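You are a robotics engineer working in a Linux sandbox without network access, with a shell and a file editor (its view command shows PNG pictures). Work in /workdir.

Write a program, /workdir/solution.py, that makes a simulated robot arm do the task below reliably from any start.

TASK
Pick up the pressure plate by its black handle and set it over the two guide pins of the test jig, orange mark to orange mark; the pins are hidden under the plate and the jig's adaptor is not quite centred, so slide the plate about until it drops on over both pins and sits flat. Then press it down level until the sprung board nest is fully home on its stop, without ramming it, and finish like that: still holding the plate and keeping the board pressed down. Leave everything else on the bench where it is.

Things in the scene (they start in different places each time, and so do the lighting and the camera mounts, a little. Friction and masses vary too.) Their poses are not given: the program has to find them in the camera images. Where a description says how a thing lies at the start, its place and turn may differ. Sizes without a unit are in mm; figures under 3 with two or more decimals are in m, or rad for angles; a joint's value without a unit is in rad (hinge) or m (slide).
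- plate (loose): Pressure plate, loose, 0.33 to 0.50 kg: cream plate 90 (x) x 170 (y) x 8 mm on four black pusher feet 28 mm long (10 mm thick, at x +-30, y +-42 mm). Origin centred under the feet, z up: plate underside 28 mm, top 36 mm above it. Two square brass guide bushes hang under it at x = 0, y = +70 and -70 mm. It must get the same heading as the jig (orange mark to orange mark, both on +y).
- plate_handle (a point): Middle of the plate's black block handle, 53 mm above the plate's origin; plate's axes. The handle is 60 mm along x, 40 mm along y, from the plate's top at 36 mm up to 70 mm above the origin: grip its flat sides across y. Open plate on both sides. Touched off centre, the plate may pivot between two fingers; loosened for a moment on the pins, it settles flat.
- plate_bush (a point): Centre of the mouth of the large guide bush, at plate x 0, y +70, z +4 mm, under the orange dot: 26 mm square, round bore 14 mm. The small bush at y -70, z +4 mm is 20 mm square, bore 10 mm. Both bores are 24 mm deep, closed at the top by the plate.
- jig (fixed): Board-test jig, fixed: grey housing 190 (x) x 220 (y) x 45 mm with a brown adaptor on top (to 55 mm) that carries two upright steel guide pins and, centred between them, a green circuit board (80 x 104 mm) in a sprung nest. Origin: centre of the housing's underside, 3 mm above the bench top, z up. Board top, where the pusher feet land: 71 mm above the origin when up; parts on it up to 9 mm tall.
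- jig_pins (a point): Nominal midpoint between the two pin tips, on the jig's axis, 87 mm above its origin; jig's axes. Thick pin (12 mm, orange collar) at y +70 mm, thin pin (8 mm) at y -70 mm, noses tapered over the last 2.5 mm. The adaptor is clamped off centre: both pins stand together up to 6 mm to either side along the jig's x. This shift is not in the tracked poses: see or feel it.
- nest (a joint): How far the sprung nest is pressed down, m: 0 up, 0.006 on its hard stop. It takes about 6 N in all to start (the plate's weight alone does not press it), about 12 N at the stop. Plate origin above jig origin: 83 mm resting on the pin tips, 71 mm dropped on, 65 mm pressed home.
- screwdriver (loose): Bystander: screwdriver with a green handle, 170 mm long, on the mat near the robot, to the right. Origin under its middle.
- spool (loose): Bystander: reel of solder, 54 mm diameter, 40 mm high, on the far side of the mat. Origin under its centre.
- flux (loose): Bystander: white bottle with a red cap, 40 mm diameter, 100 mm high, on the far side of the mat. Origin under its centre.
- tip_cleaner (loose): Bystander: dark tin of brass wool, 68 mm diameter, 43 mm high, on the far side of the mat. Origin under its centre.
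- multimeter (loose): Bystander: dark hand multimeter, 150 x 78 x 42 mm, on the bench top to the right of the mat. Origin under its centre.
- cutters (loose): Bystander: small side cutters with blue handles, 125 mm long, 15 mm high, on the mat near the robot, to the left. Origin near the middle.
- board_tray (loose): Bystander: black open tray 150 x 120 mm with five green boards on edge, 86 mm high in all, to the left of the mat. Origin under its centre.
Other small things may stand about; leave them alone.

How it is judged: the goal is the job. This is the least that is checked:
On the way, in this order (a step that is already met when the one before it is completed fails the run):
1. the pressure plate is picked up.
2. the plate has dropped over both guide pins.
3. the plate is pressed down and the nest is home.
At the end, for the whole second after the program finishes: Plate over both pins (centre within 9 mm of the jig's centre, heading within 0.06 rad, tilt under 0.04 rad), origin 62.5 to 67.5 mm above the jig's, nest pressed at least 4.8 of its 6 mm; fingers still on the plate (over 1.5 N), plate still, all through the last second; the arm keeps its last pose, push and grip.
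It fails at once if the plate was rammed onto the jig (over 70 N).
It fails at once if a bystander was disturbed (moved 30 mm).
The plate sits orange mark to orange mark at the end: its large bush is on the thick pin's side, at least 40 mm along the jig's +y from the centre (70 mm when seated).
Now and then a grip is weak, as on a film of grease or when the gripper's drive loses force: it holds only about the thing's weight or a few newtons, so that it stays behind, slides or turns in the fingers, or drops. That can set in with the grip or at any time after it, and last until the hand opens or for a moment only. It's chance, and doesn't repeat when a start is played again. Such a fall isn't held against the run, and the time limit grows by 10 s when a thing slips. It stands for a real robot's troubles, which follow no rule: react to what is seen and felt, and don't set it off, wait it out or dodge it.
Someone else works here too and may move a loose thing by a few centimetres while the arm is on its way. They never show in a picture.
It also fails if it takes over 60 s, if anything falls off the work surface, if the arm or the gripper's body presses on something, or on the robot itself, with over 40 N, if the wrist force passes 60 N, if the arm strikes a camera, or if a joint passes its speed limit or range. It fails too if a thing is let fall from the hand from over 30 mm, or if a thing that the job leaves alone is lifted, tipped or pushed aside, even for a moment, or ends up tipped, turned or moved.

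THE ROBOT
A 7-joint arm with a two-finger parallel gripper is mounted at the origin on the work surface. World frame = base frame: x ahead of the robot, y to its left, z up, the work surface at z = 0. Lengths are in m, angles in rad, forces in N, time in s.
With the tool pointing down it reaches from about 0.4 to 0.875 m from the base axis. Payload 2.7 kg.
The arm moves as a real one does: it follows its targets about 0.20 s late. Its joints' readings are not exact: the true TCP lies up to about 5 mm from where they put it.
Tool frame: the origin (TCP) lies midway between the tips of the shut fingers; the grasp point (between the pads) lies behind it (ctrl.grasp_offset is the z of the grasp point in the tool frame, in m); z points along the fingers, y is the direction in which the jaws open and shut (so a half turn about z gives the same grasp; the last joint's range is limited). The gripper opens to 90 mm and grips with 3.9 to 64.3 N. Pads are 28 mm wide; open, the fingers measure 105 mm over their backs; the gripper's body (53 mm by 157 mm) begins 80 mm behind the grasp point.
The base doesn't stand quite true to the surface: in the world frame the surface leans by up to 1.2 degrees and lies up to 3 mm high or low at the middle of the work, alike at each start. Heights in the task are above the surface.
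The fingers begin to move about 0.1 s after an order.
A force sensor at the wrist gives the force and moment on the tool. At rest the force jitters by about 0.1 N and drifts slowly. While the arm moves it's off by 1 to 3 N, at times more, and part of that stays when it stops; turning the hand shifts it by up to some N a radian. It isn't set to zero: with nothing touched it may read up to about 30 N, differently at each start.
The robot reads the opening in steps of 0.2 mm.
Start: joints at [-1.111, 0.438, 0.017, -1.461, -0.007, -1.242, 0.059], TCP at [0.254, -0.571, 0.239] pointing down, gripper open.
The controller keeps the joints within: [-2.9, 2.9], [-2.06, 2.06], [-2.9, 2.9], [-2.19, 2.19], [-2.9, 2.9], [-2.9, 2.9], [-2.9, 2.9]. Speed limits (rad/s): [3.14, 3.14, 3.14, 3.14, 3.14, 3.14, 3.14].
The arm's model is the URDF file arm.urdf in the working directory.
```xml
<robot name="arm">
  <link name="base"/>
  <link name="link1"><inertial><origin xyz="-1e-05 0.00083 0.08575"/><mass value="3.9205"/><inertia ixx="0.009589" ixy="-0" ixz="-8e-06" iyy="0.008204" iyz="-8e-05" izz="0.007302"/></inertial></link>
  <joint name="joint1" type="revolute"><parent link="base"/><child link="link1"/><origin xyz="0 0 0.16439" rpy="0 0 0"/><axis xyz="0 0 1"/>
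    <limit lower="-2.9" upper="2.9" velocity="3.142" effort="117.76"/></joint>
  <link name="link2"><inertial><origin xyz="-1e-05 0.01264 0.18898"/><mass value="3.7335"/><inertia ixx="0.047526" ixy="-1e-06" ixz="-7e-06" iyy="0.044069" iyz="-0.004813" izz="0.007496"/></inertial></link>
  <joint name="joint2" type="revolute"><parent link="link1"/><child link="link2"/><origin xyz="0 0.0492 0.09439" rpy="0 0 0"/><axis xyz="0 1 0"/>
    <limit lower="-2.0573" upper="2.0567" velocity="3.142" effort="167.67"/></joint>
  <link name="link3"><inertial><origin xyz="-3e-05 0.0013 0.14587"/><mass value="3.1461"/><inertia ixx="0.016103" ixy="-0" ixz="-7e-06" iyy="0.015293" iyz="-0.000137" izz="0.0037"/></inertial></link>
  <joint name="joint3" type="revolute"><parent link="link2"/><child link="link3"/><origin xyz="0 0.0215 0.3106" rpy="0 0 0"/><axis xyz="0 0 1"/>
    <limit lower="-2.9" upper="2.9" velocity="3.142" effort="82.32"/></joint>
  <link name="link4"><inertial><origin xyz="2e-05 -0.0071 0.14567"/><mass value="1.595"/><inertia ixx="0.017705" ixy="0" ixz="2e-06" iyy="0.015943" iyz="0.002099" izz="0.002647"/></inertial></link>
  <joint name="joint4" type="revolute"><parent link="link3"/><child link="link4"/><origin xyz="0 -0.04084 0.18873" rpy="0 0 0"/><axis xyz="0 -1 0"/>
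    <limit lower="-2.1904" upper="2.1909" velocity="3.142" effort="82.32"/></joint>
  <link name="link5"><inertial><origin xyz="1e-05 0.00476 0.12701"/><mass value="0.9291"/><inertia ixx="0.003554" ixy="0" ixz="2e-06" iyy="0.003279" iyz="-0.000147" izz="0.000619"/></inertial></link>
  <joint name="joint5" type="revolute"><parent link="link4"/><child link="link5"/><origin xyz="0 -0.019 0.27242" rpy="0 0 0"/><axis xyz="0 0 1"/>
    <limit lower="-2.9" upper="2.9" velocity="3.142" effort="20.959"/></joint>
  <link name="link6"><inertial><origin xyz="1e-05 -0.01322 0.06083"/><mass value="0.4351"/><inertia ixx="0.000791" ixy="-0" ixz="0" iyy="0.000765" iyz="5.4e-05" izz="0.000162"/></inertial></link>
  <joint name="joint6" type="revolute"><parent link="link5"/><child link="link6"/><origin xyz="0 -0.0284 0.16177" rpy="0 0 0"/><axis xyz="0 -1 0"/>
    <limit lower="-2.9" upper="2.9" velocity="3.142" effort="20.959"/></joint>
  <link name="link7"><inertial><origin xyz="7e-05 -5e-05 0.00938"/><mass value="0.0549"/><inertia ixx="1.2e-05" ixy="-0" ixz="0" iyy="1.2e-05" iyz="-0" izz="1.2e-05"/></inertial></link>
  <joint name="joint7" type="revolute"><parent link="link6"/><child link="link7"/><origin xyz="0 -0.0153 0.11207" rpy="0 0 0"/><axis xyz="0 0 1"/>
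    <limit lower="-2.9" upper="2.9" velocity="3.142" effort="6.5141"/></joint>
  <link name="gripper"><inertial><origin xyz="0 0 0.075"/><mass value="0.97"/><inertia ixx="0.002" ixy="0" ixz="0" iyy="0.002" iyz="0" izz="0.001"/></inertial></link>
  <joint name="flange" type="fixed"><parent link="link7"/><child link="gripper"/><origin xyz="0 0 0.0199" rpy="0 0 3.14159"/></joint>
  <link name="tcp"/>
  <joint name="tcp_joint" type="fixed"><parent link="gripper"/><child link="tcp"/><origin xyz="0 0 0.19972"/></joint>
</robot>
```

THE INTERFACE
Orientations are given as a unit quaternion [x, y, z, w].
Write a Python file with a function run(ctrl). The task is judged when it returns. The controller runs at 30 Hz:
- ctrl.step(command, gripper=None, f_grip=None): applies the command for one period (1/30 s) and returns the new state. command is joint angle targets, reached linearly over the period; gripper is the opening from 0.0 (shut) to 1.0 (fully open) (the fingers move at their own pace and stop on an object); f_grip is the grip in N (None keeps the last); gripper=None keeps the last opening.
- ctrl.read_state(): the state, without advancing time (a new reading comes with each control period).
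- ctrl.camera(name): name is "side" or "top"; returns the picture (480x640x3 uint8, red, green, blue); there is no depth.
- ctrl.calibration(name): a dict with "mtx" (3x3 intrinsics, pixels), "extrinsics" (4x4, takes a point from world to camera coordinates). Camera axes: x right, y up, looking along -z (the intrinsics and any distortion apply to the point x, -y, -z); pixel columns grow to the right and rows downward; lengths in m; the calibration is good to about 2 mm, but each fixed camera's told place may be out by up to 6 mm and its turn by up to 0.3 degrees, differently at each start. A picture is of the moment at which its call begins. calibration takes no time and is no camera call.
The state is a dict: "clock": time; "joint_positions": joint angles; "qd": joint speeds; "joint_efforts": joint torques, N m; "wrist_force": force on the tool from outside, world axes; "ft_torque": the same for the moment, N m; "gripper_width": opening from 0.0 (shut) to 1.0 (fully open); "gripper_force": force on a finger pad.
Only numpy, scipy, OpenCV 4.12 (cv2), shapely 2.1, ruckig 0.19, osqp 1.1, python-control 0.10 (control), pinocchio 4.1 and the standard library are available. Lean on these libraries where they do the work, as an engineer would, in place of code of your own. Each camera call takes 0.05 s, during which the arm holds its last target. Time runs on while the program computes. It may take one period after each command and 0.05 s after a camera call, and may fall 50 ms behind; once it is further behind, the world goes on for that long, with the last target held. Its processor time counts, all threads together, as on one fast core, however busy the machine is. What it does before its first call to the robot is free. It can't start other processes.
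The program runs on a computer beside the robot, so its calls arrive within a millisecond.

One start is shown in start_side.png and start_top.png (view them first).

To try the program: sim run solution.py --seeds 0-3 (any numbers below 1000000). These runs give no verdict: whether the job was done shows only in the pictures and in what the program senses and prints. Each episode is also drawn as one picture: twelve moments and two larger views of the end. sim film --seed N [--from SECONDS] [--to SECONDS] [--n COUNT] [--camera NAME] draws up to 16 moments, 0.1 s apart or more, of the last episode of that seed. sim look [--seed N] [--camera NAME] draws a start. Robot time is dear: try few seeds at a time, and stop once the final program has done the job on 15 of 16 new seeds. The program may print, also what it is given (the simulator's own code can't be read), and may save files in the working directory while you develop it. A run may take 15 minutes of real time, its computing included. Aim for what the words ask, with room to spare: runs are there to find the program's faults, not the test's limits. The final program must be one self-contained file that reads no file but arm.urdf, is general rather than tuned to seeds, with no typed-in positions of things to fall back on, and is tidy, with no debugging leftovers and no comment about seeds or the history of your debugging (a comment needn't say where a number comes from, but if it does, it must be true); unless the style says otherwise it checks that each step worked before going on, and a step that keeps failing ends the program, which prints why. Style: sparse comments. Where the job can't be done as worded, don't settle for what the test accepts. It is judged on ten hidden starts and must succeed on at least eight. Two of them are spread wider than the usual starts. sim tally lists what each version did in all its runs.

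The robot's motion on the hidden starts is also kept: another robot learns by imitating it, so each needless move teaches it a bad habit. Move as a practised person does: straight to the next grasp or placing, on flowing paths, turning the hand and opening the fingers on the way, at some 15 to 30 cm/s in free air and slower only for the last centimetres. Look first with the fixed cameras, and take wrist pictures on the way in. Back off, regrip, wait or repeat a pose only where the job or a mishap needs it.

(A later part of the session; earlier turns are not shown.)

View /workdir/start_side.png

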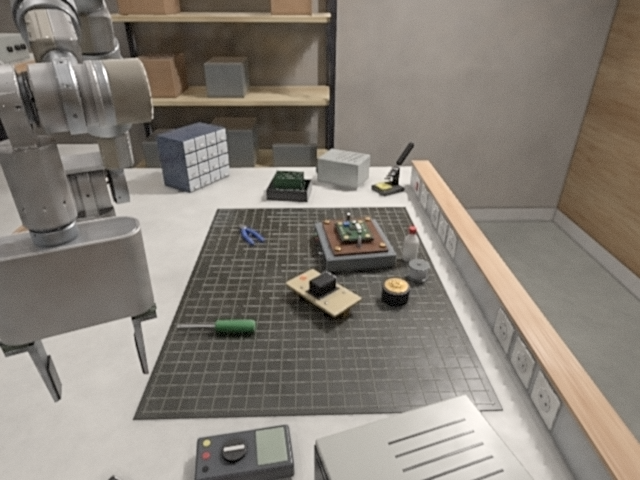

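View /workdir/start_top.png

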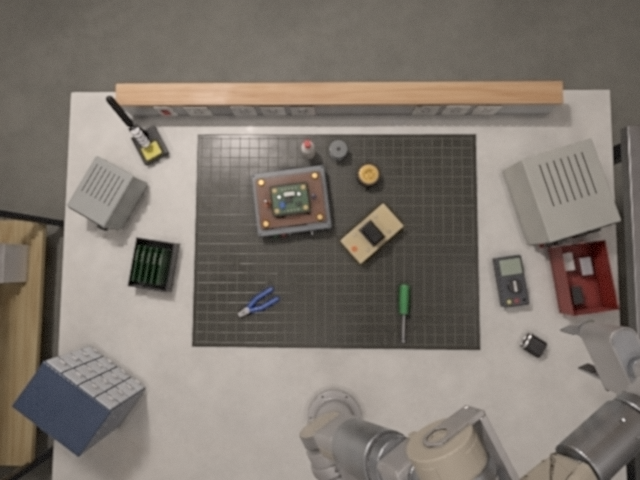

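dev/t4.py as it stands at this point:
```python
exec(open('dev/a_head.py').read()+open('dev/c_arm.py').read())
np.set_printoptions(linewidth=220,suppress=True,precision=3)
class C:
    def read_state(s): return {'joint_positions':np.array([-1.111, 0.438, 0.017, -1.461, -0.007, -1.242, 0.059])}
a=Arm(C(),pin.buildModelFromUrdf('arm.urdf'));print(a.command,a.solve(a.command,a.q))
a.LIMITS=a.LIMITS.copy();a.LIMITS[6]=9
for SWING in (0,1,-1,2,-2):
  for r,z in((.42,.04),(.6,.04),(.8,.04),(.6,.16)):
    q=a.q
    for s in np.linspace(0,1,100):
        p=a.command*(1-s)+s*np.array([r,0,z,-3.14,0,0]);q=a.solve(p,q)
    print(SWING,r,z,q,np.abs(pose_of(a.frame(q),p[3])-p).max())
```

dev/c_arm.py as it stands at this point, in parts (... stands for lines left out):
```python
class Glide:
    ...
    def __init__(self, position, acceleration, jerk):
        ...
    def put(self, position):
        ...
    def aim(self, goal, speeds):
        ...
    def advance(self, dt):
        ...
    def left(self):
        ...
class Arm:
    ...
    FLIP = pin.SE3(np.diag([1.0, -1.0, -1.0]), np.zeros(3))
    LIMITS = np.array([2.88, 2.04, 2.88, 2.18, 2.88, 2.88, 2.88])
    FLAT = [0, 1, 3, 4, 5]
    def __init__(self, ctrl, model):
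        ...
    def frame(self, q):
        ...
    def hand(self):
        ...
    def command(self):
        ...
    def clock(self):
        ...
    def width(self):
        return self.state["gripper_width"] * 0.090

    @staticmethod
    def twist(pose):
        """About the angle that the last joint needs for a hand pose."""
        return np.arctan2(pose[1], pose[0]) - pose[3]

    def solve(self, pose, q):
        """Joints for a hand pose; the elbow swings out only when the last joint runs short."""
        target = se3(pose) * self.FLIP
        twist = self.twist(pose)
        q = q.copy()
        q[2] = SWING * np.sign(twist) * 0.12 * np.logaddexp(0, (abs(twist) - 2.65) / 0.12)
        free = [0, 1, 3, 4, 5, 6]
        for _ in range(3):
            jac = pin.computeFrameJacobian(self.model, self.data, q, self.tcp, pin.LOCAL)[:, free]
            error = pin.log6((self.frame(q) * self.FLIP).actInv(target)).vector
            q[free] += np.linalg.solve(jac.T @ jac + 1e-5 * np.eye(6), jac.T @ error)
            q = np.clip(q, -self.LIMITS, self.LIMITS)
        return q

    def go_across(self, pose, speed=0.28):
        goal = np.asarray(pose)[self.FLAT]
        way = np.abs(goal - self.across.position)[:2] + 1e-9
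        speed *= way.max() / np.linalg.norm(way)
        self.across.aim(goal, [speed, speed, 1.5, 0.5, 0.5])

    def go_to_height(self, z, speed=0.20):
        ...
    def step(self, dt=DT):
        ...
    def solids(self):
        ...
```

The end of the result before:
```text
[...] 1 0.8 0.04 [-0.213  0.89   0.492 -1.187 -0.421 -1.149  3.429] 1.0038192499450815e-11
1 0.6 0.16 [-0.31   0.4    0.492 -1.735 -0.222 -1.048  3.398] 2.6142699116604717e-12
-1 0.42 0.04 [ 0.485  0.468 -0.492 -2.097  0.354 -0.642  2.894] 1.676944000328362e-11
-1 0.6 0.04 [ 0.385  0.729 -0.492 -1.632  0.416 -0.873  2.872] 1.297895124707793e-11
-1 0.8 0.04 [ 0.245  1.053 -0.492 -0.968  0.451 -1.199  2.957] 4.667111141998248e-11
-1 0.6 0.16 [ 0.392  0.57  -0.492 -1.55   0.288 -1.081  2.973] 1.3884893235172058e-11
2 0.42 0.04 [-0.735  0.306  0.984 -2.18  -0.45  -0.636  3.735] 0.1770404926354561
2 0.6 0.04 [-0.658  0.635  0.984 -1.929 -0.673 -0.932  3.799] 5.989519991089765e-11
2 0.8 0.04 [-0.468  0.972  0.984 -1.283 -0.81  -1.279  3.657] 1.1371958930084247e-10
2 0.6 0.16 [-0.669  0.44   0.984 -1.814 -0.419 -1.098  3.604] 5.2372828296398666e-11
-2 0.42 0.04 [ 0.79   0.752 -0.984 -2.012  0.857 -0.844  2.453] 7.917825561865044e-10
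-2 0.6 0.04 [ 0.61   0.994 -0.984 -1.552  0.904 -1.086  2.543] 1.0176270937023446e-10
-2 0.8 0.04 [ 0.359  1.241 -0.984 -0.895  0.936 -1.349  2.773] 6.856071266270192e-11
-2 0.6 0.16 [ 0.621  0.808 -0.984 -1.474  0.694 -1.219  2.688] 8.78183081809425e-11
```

```bash
cd /workdir; python - <<'E'
s=open('dev/c_arm.py').read()
i=s.index("    def solve");j=s.index("    def go_across")
s=s[:i]+'''    def solve(self, pose, q):
        """Joints for a hand pose; the elbow swings out only when a joint nears its limit."""
        target = se3(pose) * self.FLIP
        upright = np.eye(7)[2]
        for _ in range(3):
            error = pin.log6((self.frame(q) * self.FLIP).actInv(target)).vector
            jac = pin.computeFrameJacobian(self.model, self.data, q, self.tcp, pin.LOCAL)
            excess = (np.abs(q) - self.EASY) / self.MARGIN
            rows = np.vstack([1000 * jac, upright, np.diag(0.3 * np.sign(q) * expit(excess) / self.MARGIN), np.eye(7)])
            wanted = np.r_[1000 * error, -q[2], -0.3 * np.logaddexp(0, excess), np.zeros(7)]
            q = q + np.linalg.lstsq(rows, wanted, rcond=None)[0]
        return np.clip(q, -self.LIMITS, self.LIMITS)

'''+s[j:]
s=s.replace("    FLAT =","    MARGIN = np.array([0.05, 0.05, 0.05, 0.015, 0.05, 0.05, 0.05])\n    EASY = LIMITS - 4 * MARGIN\n    FLAT =").replace("\nSWING=1.0\n","")
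open('dev/c_arm.py','w').write(s)
E
sed -i 's/import ndtr/import expit, ndtr/' dev/a_head.py
cat > dev/t4.py <<'E'
exec(open('dev/a_head.py').read()+open('dev/c_arm.py').read())
np.set_printoptions(linewidth=220,suppress=True,precision=3)
class C:
    def read_state(s): return {'joint_positions':np.array([-1.111, 0.438, 0.017, -1.461, -0.007, -1.242, 0.059])}
a=Arm(C(),pin.buildModelFromUrdf('arm.urdf'));print(a.command,a.solve(a.command,a.q))
for yaw in (0,-2.5,-3.14,3.14):
  for r,z in((.40,.04),(.45,.04),(.6,.04),(.85,.04),(.6,.16)):
    q=a.q;m=0
    for s in np.linspace(0,1,120):
        p=a.command*(1-s)+s*np.array([r,0,z,yaw,0,0]);p[2]=np.interp(s,[.7,1],[.237,z]);n=a.solve(p,q);m=max(m,abs(n-q).max()*30);q=n
    print(yaw,r,z,q,'%.5f %.2f'%(np.abs(pose_of(a.frame(q),p[3])-p).max(),m))
E
python dev/t4.py
cat > dev/rec.py <<'E'

import pickle as _pk, os as _os, time as _time, traceback as _tb
_run = run
LOG = {'steps': [], 'pics': [], 'notes': []}
class _Rec:
    def __init__(s, c): s.c = c; s.grasp_offset = c.grasp_offset
    def step(s, q, gripper=None, f_grip=None):
        st = s.c.step(q, gripper=gripper, f_grip=f_grip); LOG['steps'].append((np.array(q), gripper, f_grip, st)); return st
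    def read_state(s): return s.c.read_state()
    def calibration(s, n): LOG[n + '_cal'] = s.c.calibration(n); return LOG[n + '_cal']
    def camera(s, n):
        st = s.c.read_state(); im = s.c.camera(n); LOG['pics'].append((n, st, im)); return im
def run(ctrl):
    key = int(abs(ctrl.read_state()['wrist_force'][0]) * 1000)
    print('key', key)
    try: _run(_Rec(ctrl))
    except Exception: print(_tb.format_exc())
    _pk.dump(LOG, open('data/r%d.pkl' % key, 'wb'))
E
cat > dev/exp1.py <<'E'

MODEL = pin.buildModelFromUrdf("arm.urdf")
def run(ctrl):
    np.set_printoptions(precision=4,suppress=True)
    cams={n:Camera(ctrl.calibration(n)) for n in ('top','side')}
    arm=Arm(ctrl,MODEL)
    jig,plate=survey([View(c,ctrl.camera(n)) for n,c in cams.items()])
    print(jig,plate); LOG['jig'],LOG['plate']=jig,plate
    def note(t): LOG['notes'].append((arm.clock,t)); print('%.2f'%arm.clock,t,pose_of(arm.hand),arm.state['wrist_force'])
    def wait(t):
        for _ in range(round(t*30)): arm.step()
    def pics():
        for n in cams: ctrl.camera(n)
    opts=[]
    for flip in (0,np.pi):
        ps=[]
        for p in (plate,jig):
            az=np.arctan2(p[1],p[0]); ps.append(np.r_[p[:2],0,az+wrap(p[3]+flip-az),0,0])
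        opts.append((max(abs(arm.twist(p)) for p in ps),ps))
    pick,put=min(opts,key=lambda o:o[0])[1]
    arm.go_across(pick);k=0
    while arm.across.left or arm.upward.left:
        if arm.across.left<.7: arm.go_to_height(.046)
        arm.step();k+=1
        if k%25==0: ctrl.camera('side')
        if k%50==5: pics()
    wait(.3);pics();note('down')
    arm.opening,arm.grip=0,50
    wait(1.2);pics();note('closed')
    arm.go_to_height(.046+.12)
    while arm.upward.left>.3: arm.step()
    arm.go_across(put);k=0
    while arm.across.left:
        if arm.across.left<.4: arm.go_to_height(.046+.097)
        arm.step();k+=1
        if k%20==0: pics()
    wait(.7);pics();note('hover');wait(.3)
    f0=arm.state['wrist_force'][2]
    arm.go_to_height(.046+.06,.008)
    while arm.upward.left and arm.state['wrist_force'][2]-f0<6: arm.step()
    arm.upward.put(arm.upward.position);note('touch');wait(.7);pics();note('end')
E
cat dev/a_head.py dev/b_vis.py dev/c_arm.py dev/exp1.py dev/rec.py > dev/run1.py; sim run dev/run1.py --seeds 0-2
```

```text
[ 0.258 -0.572  0.237 -1.152 -0.01   0.009] [-1.102  0.44   0.005 -1.459 -0.001 -1.242  0.055]
0 0.4 0.04 [ 0.574  0.48  -0.594 -2.125  0.437 -0.642 -0.32 ] 0.00001 1.43
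0 0.45 0.04 [ 0.16   0.398 -0.099 -2.104  0.055 -0.628  0.025] 0.00000 0.59
0 0.6 0.04 [ 0.057  0.59   0.002 -1.737 -0.01  -0.801  0.065] 0.00000 0.37
0 0.85 0.04 [ 0.04   1.04   0.003 -0.841 -0.008 -1.247  0.044] 0.00000 0.65
0 0.6 0.16 [ 0.058  0.444  0.002 -1.643 -0.008 -1.042  0.064] 0.00000 0.37
-2.5 0.4 0.04 [ 0.574  0.48  -0.594 -2.125  0.437 -0.642  2.18 ] 0.00001 1.44
-2.5 0.45 0.04 [ 0.161  0.398 -0.1   -2.104  0.056 -0.628  2.524] 0.00000 0.71
-2.5 0.6 0.04 [ 0.063  0.592 -0.007 -1.735 -0.003 -0.801  2.56 ] 0.00000 0.67
-2.5 0.85 0.04 [ 0.042  1.04  -0.001 -0.84  -0.005 -1.247  2.542] 0.00000 0.69
-2.5 0.6 0.16 [ 0.063  0.445 -0.004 -1.642 -0.005 -1.042  2.561] 0.00000 0.67
-3.14 0.4 0.04 [ 0.675  0.554 -0.74  -2.098  0.584 -0.687  2.687] 0.00000 1.45
-3.14 0.45 0.04 [ 0.621  0.618 -0.718 -1.981  0.588 -0.745  2.692] 0.00000 1.98
-3.14 0.6 0.04 [ 0.512  0.842 -0.734 -1.588  0.652 -0.956  2.705] 0.00000 1.21
-3.14 0.85 0.04 [ 0.278  1.351 -1.106 -0.657  1.068 -1.462  2.837] 0.00001 1.86
-3.14 0.6 0.16 [ 0.602  0.774 -0.927 -1.481  0.642 -1.195  2.723] 0.00000 1.48
3.14 0.4 0.04 [ 0.154  0.324 -0.076 -2.18   0.033 -0.577 -2.88 ] 0.20550 1.44
3.14 0.45 0.04 [-0.131  0.347  0.249 -2.175 -0.156 -0.622 -2.88 ] 0.03011 0.92
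3.14 0.6 0.04 [-0.396  0.562  0.612 -1.865 -0.434 -0.836 -2.702] 0.00000 1.18
3.14 0.85 0.04 [-0.335  1.032  0.853 -1.035 -0.735 -1.334 -2.746] 0.00000 2.04
3.14 0.6 0.16 [-0.573  0.418  0.847 -1.794 -0.362 -1.077 -2.738] 0.00000 1.69
seed 0: ran (14.1 s)
  peaks (forces smoothed over 0.04 s; joint_speed as a share of its limit): {'wrist_N': 7.27, 'joint_speed': 0.2}
  printed:
    key 5729
    [ 0.5588  0.2334  0.0002 -0.2906 -0.0011  0.0009] [ 0.5572 -0.0473  0.0008 -1.285   0.0011  0.0001]
    4.40 down [ 0.5576 -0.0466  0.0465 -1.284   0.001   0.    ] [  5.6615  11.2449 -18.7041]
    5.70 closed [ 0.5572 -0.0466  0.0459 -1.2837  0.0001 -0.    ] [  6.4511  11.3342 -18.0305]
    9.17 hover [ 0.5592  0.233   0.1434 -0.2912 -0.0001 -0.0008] [  4.5704  10.7375 -23.3094]
    12.00 touch [ 0.5581  0.2339  0.1259 -0.2893 -0.0006  0.0014] [  0.6199  10.8713 -16.9227]
    12.70 end [ 0.5571  0.2336  0.123  -0.289  -0.0021  0.0032] [ -0.413   12.6614 -22.1196]
seed 1: ran (15.72 s)
  peaks (forces smoothed over 0.04 s; joint_speed as a share of its limit): {'wrist_N': 11.08, 'joint_speed': 0.2}
  printed:
    key 1672
    [ 0.5825 -0.2884  0.0003  0.2707 -0.0001  0.0011] [ 0.6278  0.2529  0.0007 -0.0862  0.0024 -0.0022]
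    5.55 down [ 0.6278  0.254   0.0468 -0.0842  0.0009 -0.0006] [ 2.2355 -9.6132 -4.4352]
    6.85 closed [ 0.6279  0.2529  0.0461 -0.0859 -0.0004 -0.0007] [ 1.7758 -9.6422 -4.2252]
    11.35 hover [ 0.5825 -0.2888  0.1434  0.2703 -0.0007 -0.0001] [ 2.2549 -9.076  -8.8225]
    13.62 touch [ 0.5828 -0.2881  0.1309  0.2713  0.0001 -0.0004] [ 0.5755 -8.6667 -1.772 ]
    14.32 end [ 0.5831 -0.2882  0.1307  0.2717 -0.0006 -0.0013] [-0.4749 -7.4437  5.9651]
seed 2: ran (13.92 s)
  peaks (forces smoothed over 0.04 s; joint_speed as a share of its limit): {'wrist_N': 11.02, 'joint_speed': 0.39}; upsets: ['plate was moved 19 mm at 2.7 s']
  printed:
    key 427
    [ 0.5218  0.2662  0.0005 -0.2427 -0.0016 -0.    ] [ 0.5258 -0.155   0.0004 -2.3285  0.0037 -0.0004]
    3.85 down [ 0.5263 -0.1551  0.0472 -2.3293  0.0011  0.0011] [ -1.0289  -4.2208 -15.2264]
    5.15 closed [ 0.5261 -0.1553  0.0462 -2.3285  0.0012  0.0001] [ -1.7655  -3.3734 -12.2564]
    9.22 hover [ 0.522   0.2664  0.1433 -0.2426  0.0003 -0.0003] [ -0.2044  -3.8637 -20.7627]
    11.82 touch [ 0.5218  0.2665  0.128  -0.2423  0.0001  0.    ] [ -1.5126  -4.2188 -13.9553]
    12.52 end [ 0.5224  0.2665  0.1278 -0.2416  0.0003 -0.0016] [-3.2439 -4.3639 -5.1486]
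seed 0 drawn, picture: /workdir/pics/film_19_0.png
seed 1 drawn, picture: /workdir/pics/film_19_1.png
seed 2 drawn, picture: /workdir/pics/film_19_2.png
3 run
```

View /workdir/pics/film_19_0.png

```bash
cd /workdir; python -c "import matplotlib; print(matplotlib.__version__)"; cat > dev/plot.py <<'E'
import pickle,sys
exec(open('dev/a_head.py').read()+open('dev/c_arm.py').read())
def load(k):
    L=pickle.load(open(f'data/r{k}.pkl','rb'))
    class C:
        def read_state(s): return L['steps'][0][3]
    a=Arm(C(),pin.buildModelFromUrdf('arm.urdf'));S=[s[3] for s in L['steps']]
    g=lambda n:np.array([s[n] for s in S])
    D=dict(t=g('clock'),cmd=np.array([pose_of(a.frame(s[0])) for s in L['steps']]),p=np.array([pose_of(a.frame(s['joint_positions'])) for s in S]),f=g('wrist_force')-S[0]['wrist_force'],m=g('ft_torque')-S[0]['ft_torque'],w=g('gripper_width')*90,gf=g('gripper_force'),qd=g('qd'))
    return L,a,D
def panel(t,Y,title,W=900,H=200):
    Y=np.array(Y).reshape(len(t),-1);im=np.full((H,W,3),255,np.uint8);lo,hi=Y.min(),Y.max()+1e-9
    X=50+(t-t[0])/(t[-1]-t[0])*(W-55)
    for s in np.arange(np.ceil(t[0]),t[-1]):
        x=int(np.interp(s,t,X));cv2.line(im,(x,0),(x,H),(225,)*3);cv2.putText(im,'%d'%s,(x,H-2),0,.35,(0,0,0))
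    for v in np.linspace(lo,hi,5):
        y=int(H-12-(v-lo)/(hi-lo)*(H-24));cv2.line(im,(50,y),(W,y),(225,)*3);cv2.putText(im,'%.3g'%v,(0,y),0,.4,(0,0,0))
    for y,c in zip(Y.T,[(0,0,255),(0,160,0),(255,0,0),(0,0,0),(200,0,200)]): cv2.polylines(im,[np.c_[X,H-12-(y-lo)/(hi-lo)*(H-24)].astype(np.int32)],False,c,1,cv2.LINE_AA)
    cv2.putText(im,title,(60,14),0,.5,(0,0,0));return im
if __name__=='__main__':
    cols=[]
    for arg in sys.argv[1:]:
        k,*r=arg.split(':');L,a,D=load(k);t=D['t'];s=(t>float(r[0]))&(t<float(r[1])) if r else t>-1
        v=np.gradient(D['p'][:,:3],t,axis=0)
        P=[(np.c_[v,np.linalg.norm(v,axis=1)],'v '+k),(np.c_[D['cmd'][:,2],D['p'][:,2]]*1e3,'z cmd, act'),((D['p']-D['cmd'])[:,:3]*1e3,'act-cmd') if not r else (np.c_[D['p'][:,:2],D['cmd'][:,:2]]*1e3-np.tile(D['cmd'][s][-1,:2]*1e3,2),'xy act, cmd'),(D['f'],'F'),(D['m'],'M'),(np.c_[D['w'],D['gf']],'w,gf')]
        cols.append(np.vstack([panel(t[s],y[s],n,W=min(950,2000//(len(sys.argv)-1))) for y,n in P]))
    cv2.imwrite('z0.png',np.hstack(cols))
E
python dev/plot.py 5729 1672 427
```

View /workdir/z0.png

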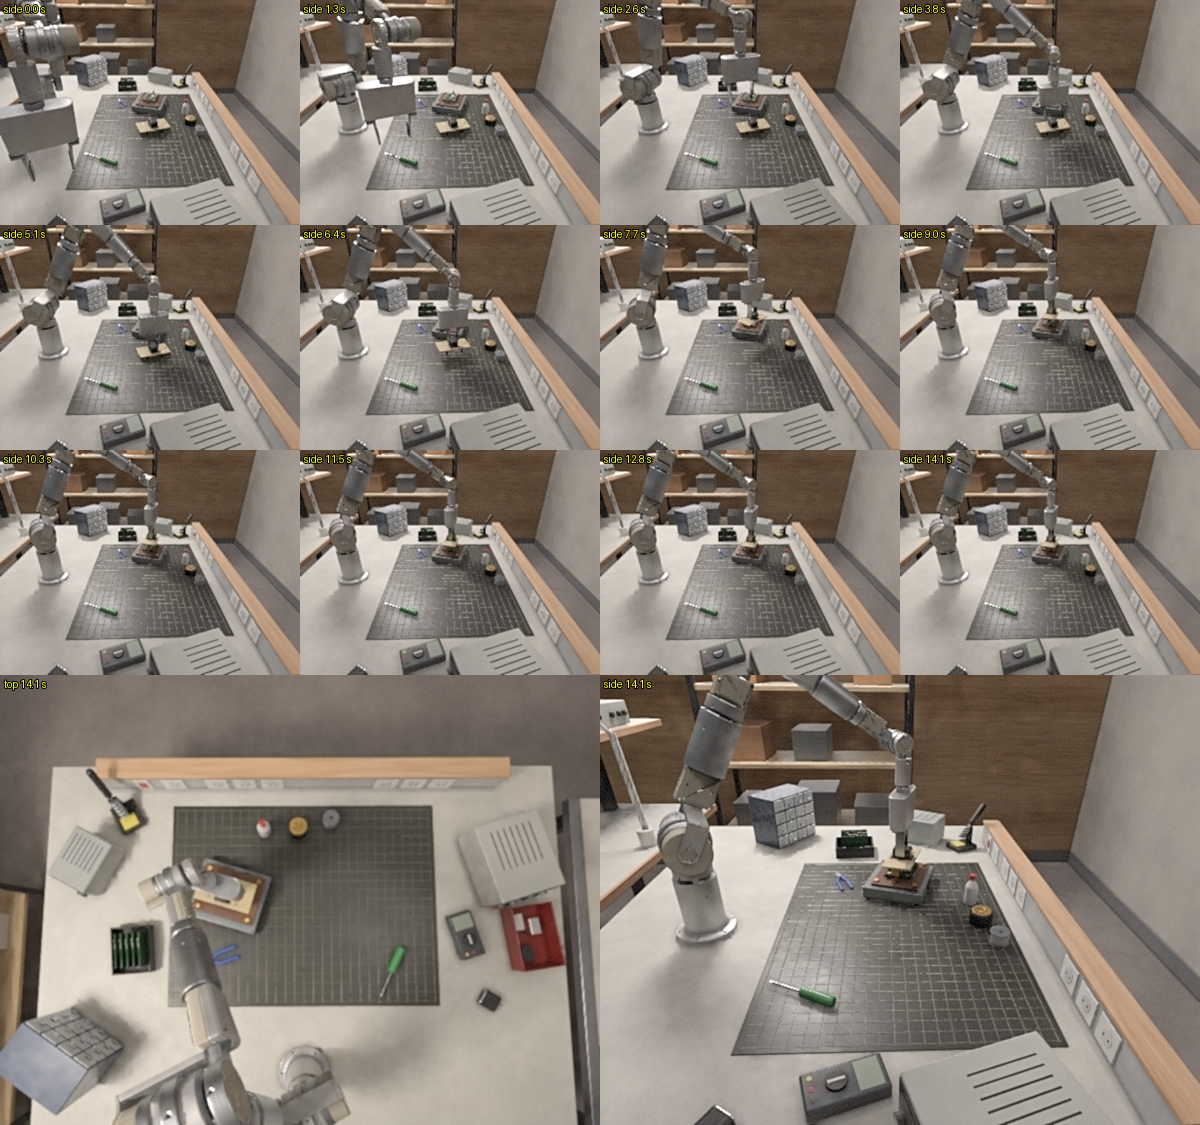

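```text
3.11.2
```

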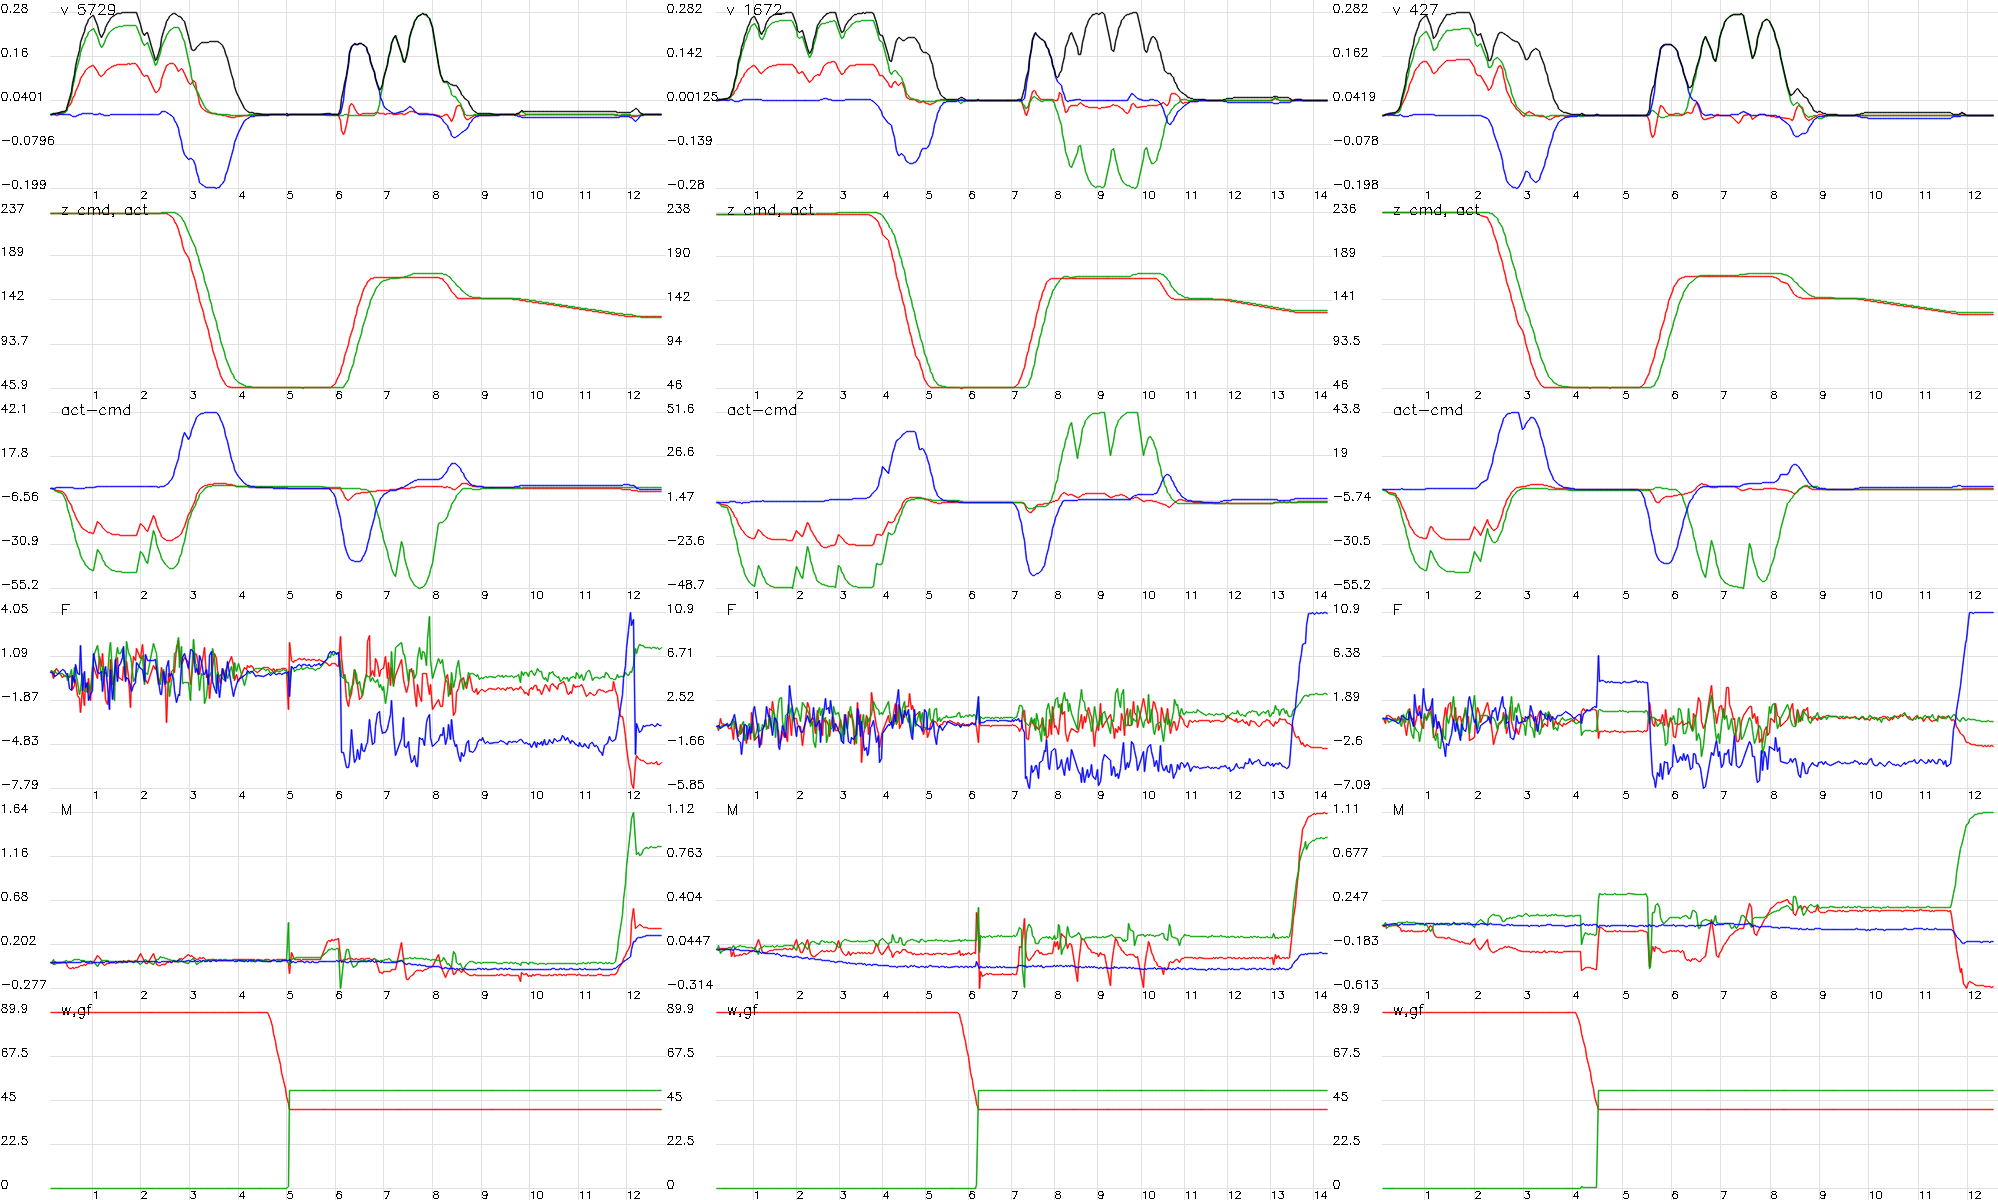

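```bash
cd /workdir; cat > dev/t5.py <<'E'
import pickle,sys
exec(open('dev/a_head.py').read()+open('dev/b_vis.py').read()+open('dev/c_arm.py').read())
np.set_printoptions(linewidth=220,suppress=True,precision=1)
src=open('dev/t2.py').read();exec(src[src.index('def tile'):src.index('for f in')])
src=open('dev/plot.py').read();exec(src[src.index('def load'):src.index('def panel')])
rows=[]
for k in sys.argv[1:]:
    L,a,D=load(k);cams={n:Camera(L[n+'_cal']) for n in('top','side')}
    jig,plate=survey([View(cams[n],im) for n,_,im in L['pics'][:2]])
    tc=[t for t,n in L['notes'] if n=='closed'][0];row=[];inh=None
    P=L['pics'];print(k)
    for i in range(2,len(P)-1):
        if P[i][0]!='top':continue
        vs=[]
        for n,st,im in P[i:i+2]: a.state=st;vs.append(View(cams[n],im,a.solids()))
        t=st['clock'];a.state=P[i][1]
        g=plate if inh is None else pose_of(a.hand*inh)
        if abs(t-tc)<.2 and k=='427': g=search_plate(vs,AREA,0)[0];g=face_orange_dot(vs,g)
        p,n,m=fit_plate(vs,g,[.005,.005,.003,.02,.01,.01],(3,2,1.5))
        if t>tc-.2:
            inh=a.hand.actInv(se3(p))
            print('%.2f'%t,n,m,'inhand',pose_of(inh)*1e3,'vs jig',pose_of(se3(jig).actInv(se3(p)))*1e3)
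        if t>L['notes'][-3][0]-.2 and len(row)<2 or i==len(P)-2:
            for v,(n,_,im) in zip(vs,P[i:i+2]):
                e=plate_edges(v,p,1.5)[0];im=im.copy();im[...,2]+=cv2.morphologyEx(v.hidden,cv2.MORPH_GRADIENT,np.ones((2,2)))*20
                row.append(tile(im,v.camera.project(place(p,RIM)).mean(0),e[1],v.camera.project(place(p,RIM)),z=6,h=42))
    rows.append(np.hstack(row))
cv2.imwrite('z0.png',np.vstack(rows)[:,:,::-1])
E
python dev/t5.py 5729 1672 427
```

View /workdir/z0.png

```text
5729
5.75 30 31 inhand [  5.1   0.5 -42.7   0.2  -9.3  11.2] vs jig [  81.9 -272.8    2.8 -992.9   -7.9   11.6]
7.28 24 31 inhand [  2.4   1.5 -40.   32.1  -3.5   7. ] vs jig [  68.3 -228.2  124.5 -800.7   -4.1    7.6]
8.05 29 39 inhand [  1.6  -0.2 -40.4   9.7   4.2   1.1] vs jig [  19.7  -57.3  130.2 -198.    10.8   -5.1]
9.22 35 41 inhand [  3.3   0.4 -46.  -13.6  10.7  -6.9] vs jig [  3.8  -0.1  97.2 -14.2  11.7  -8.6]
12.75 33 41 inhand [  3.9   1.2 -43.5 -13.1  36.8  -5.4] vs jig [  2.    0.7  79.2 -11.5  35.7  -3.1]
1672
6.90 45 46 inhand [  0.3  -1.4 -45.3  -2.9   4.7 -14.4] vs jig [ 188.3  508.     0.8 -359.5    4.8  -16.1]
8.43 31 41 inhand [  1.5   0.8 -52.1   7.8  12.7 -10.2] vs jig [ 173.9  464.5  114.9 -315.7    9.9   -9.8]
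9.20 27 29 inhand [  0.6   3.7 -51.7  22.5  47.9 -22.9] vs jig [ 111.   297.9  115.9 -183.6   44.4  -21.5]
9.97 29 34 inhand [  3.8   5.3 -56.1  22.   24.  -42.8] vs jig [ 47.6 125.  114.1 -61.7  18.2 -47.4]
11.40 30 37 inhand [  7.3   7.9 -51.9  18.3  38.9 -44.3] vs jig [  7.1   7.4  91.3  17.8  38.3 -45.5]
14.37 33 38 inhand [  5.1   7.1 -49.3   5.2   7.6 -13.6] vs jig [  5.8   7.   81.2   6.2   7.1 -16. ]
427
5.20 9 62 inhand [-243.2   15.5  -58.5  734.5   -8.1   -5.5] vs jig [  238.9  -204.1   -13.  -1351.3    -6.7    -4.7]
6.73 0 54 inhand [-243.2   15.5  -58.5  734.5   -8.1   -5.5] vs jig [  179.6  -135.8   108.8 -1122.     -4.7    -4.8]
7.50 3 52 inhand [-240.3   18.3  -58.5  760.2   -7.8   -4.8] vs jig [ -73.    17.7  109.9 -207.9   -5.1   -4.9]
8.27 0 28 inhand [-240.3   18.3  -58.5  760.2   -7.8   -4.8] vs jig [-229.3   24.9  110.   632.6   -4.2  -12.3]
9.27 0 26 inhand [-240.3   18.3  -58.5  760.2   -7.8   -4.8] vs jig [-240.1   18.4   84.2  760.4   -6.6   -6.3]
12.57 0 27 inhand [-240.3   18.3  -58.5  760.2   -7.8   -4.8] vs jig [-239.7   18.3   68.4  761.3   -7.6   -7.3]
```

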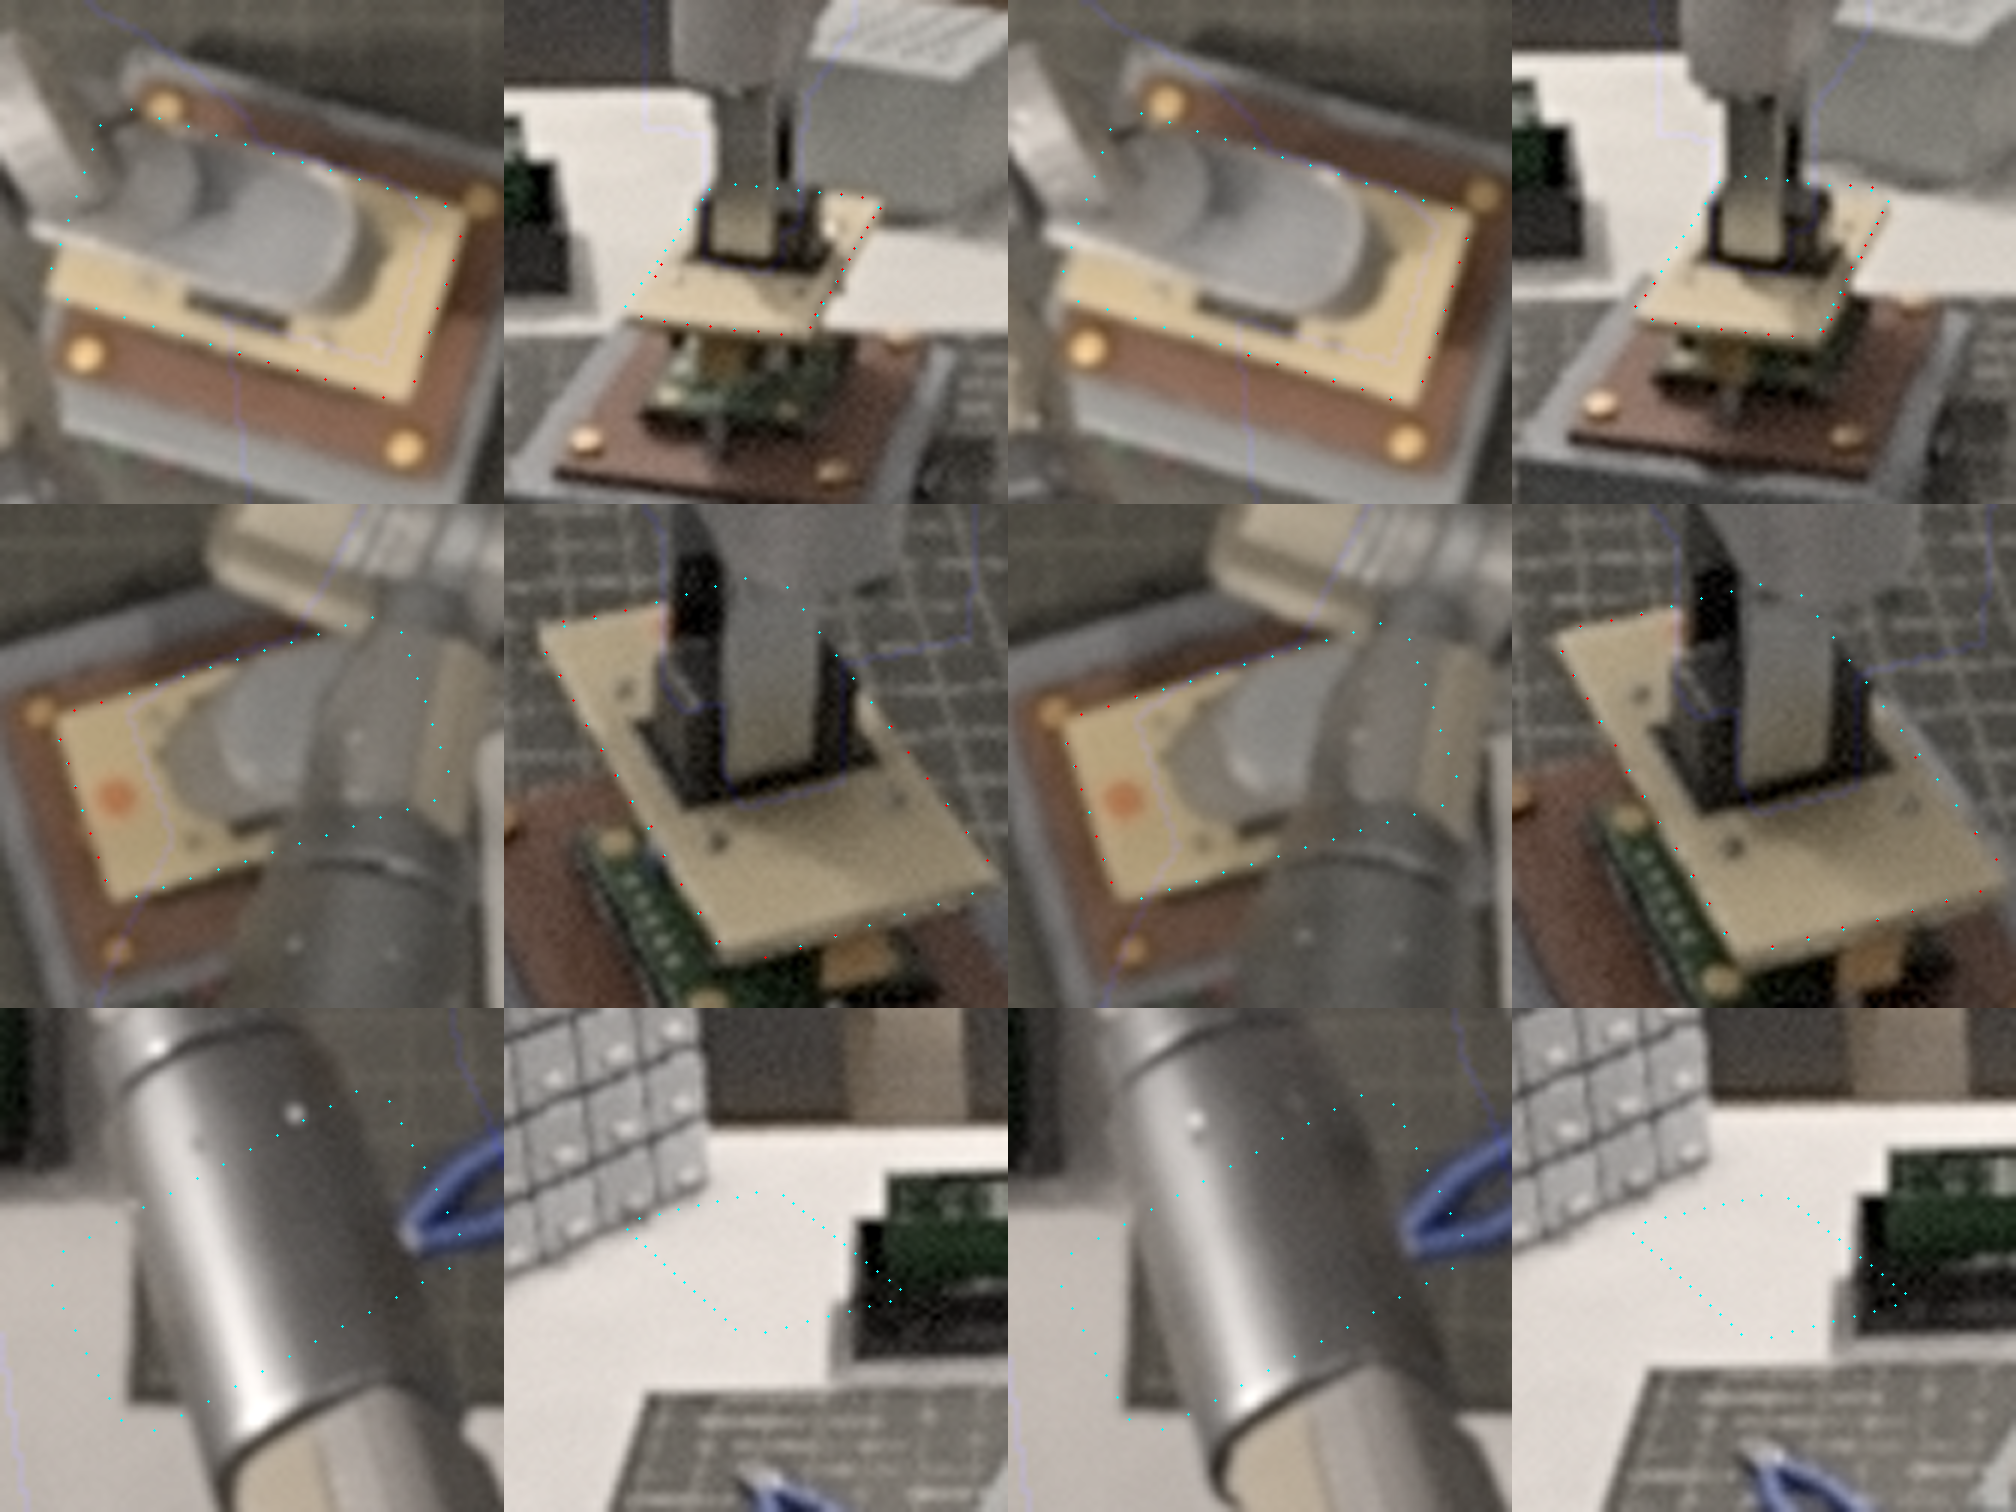

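```bash
cd /workdir; cat > dev/t6.py <<'E'
import pickle,sys,glob,matplotlib;matplotlib.use('Agg');import matplotlib.pyplot as plt
exec(open('dev/a_head.py').read()+open('dev/b_vis.py').read()+open('dev/c_arm.py').read())
src=open('dev/plot.py').read();exec(src[src.index('def load'):src.index('def panel')])
fig,ax=plt.subplots(4,8,figsize=(20,11))
def prof(v,p,axs):
    pr=v.camera.project;hid=v.hidden.copy();v.cover(hid,place(p,HANDLE))
    for e,idx in enumerate((range(0,12),range(12,24),range(24,31),range(31,38))):
        for i in idx:
            m=pr(place(p,RIM[i]));al=pr(place(p,RIM[i]+.005*RIM_ALONG[i]))-m;n=al[::-1]*[1,-1]/np.linalg.norm(al);n*=np.sign((pr(place(p,RIM[i]+.005*RIM_OUT[i]))-m)@n)
            if hid[int(m[1]),int(m[0])]:continue
            t=(pr(place(p,RIM[i]-[0,0,.008]))-m)@n;s=np.arange(-6,9,.25)
            q=sample(v.image,m+s[:,None,None]*n+np.linspace(-1,1,5)[:,None]*al).mean(1)
            axs[e].plot(s,q[:,0],'k',lw=.5);axs[e].plot(s,q[:,1]*3,'y',lw=.5);axs[e].axvline(0);axs[e].axvline(max(t,0),c='r',lw=.3)
        axs[e].set_title(['-x','+x','-y','+y'][e])
for r,(k,g) in enumerate((('5729',[.0015,0,.077]),('1672',[.004,.003,.083]))):
    L,a,D=load(k);cams={n:Camera(L[n+'_cal']) for n in('top','side')}
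    vs=[View(cams[n],im) for n,_,im in L['pics'][:2]];jig,plate=survey(vs)
    for j in(0,1):prof(vs[j],plate,ax[2+r,4*j:])
    vs=[]
    for n,st,im in L['pics'][-2:]: a.state=st;vs.append(View(cams[n],im,a.solids()))
    p,n,m=fit_plate(vs,pose_of(se3(jig)*se3(g+[0,0,0])),[.005,.005,.001,.01,.002,.002],(3,2,1.5));print(n,m,pose_of(se3(jig).actInv(se3(p))).round(4)*1e3)
    for j in(0,1):prof(vs[j],p,ax[r,4*j:])
plt.tight_layout();plt.savefig('z0.png')
E
python dev/t6.py
```

View /workdir/z0.png

```text
32 41 [ 0.8 -0.5 76.2  2.2  0.2  0.4]
33 38 [ 5.1  6.5 81.2  6.1  0.6  0.4]
```

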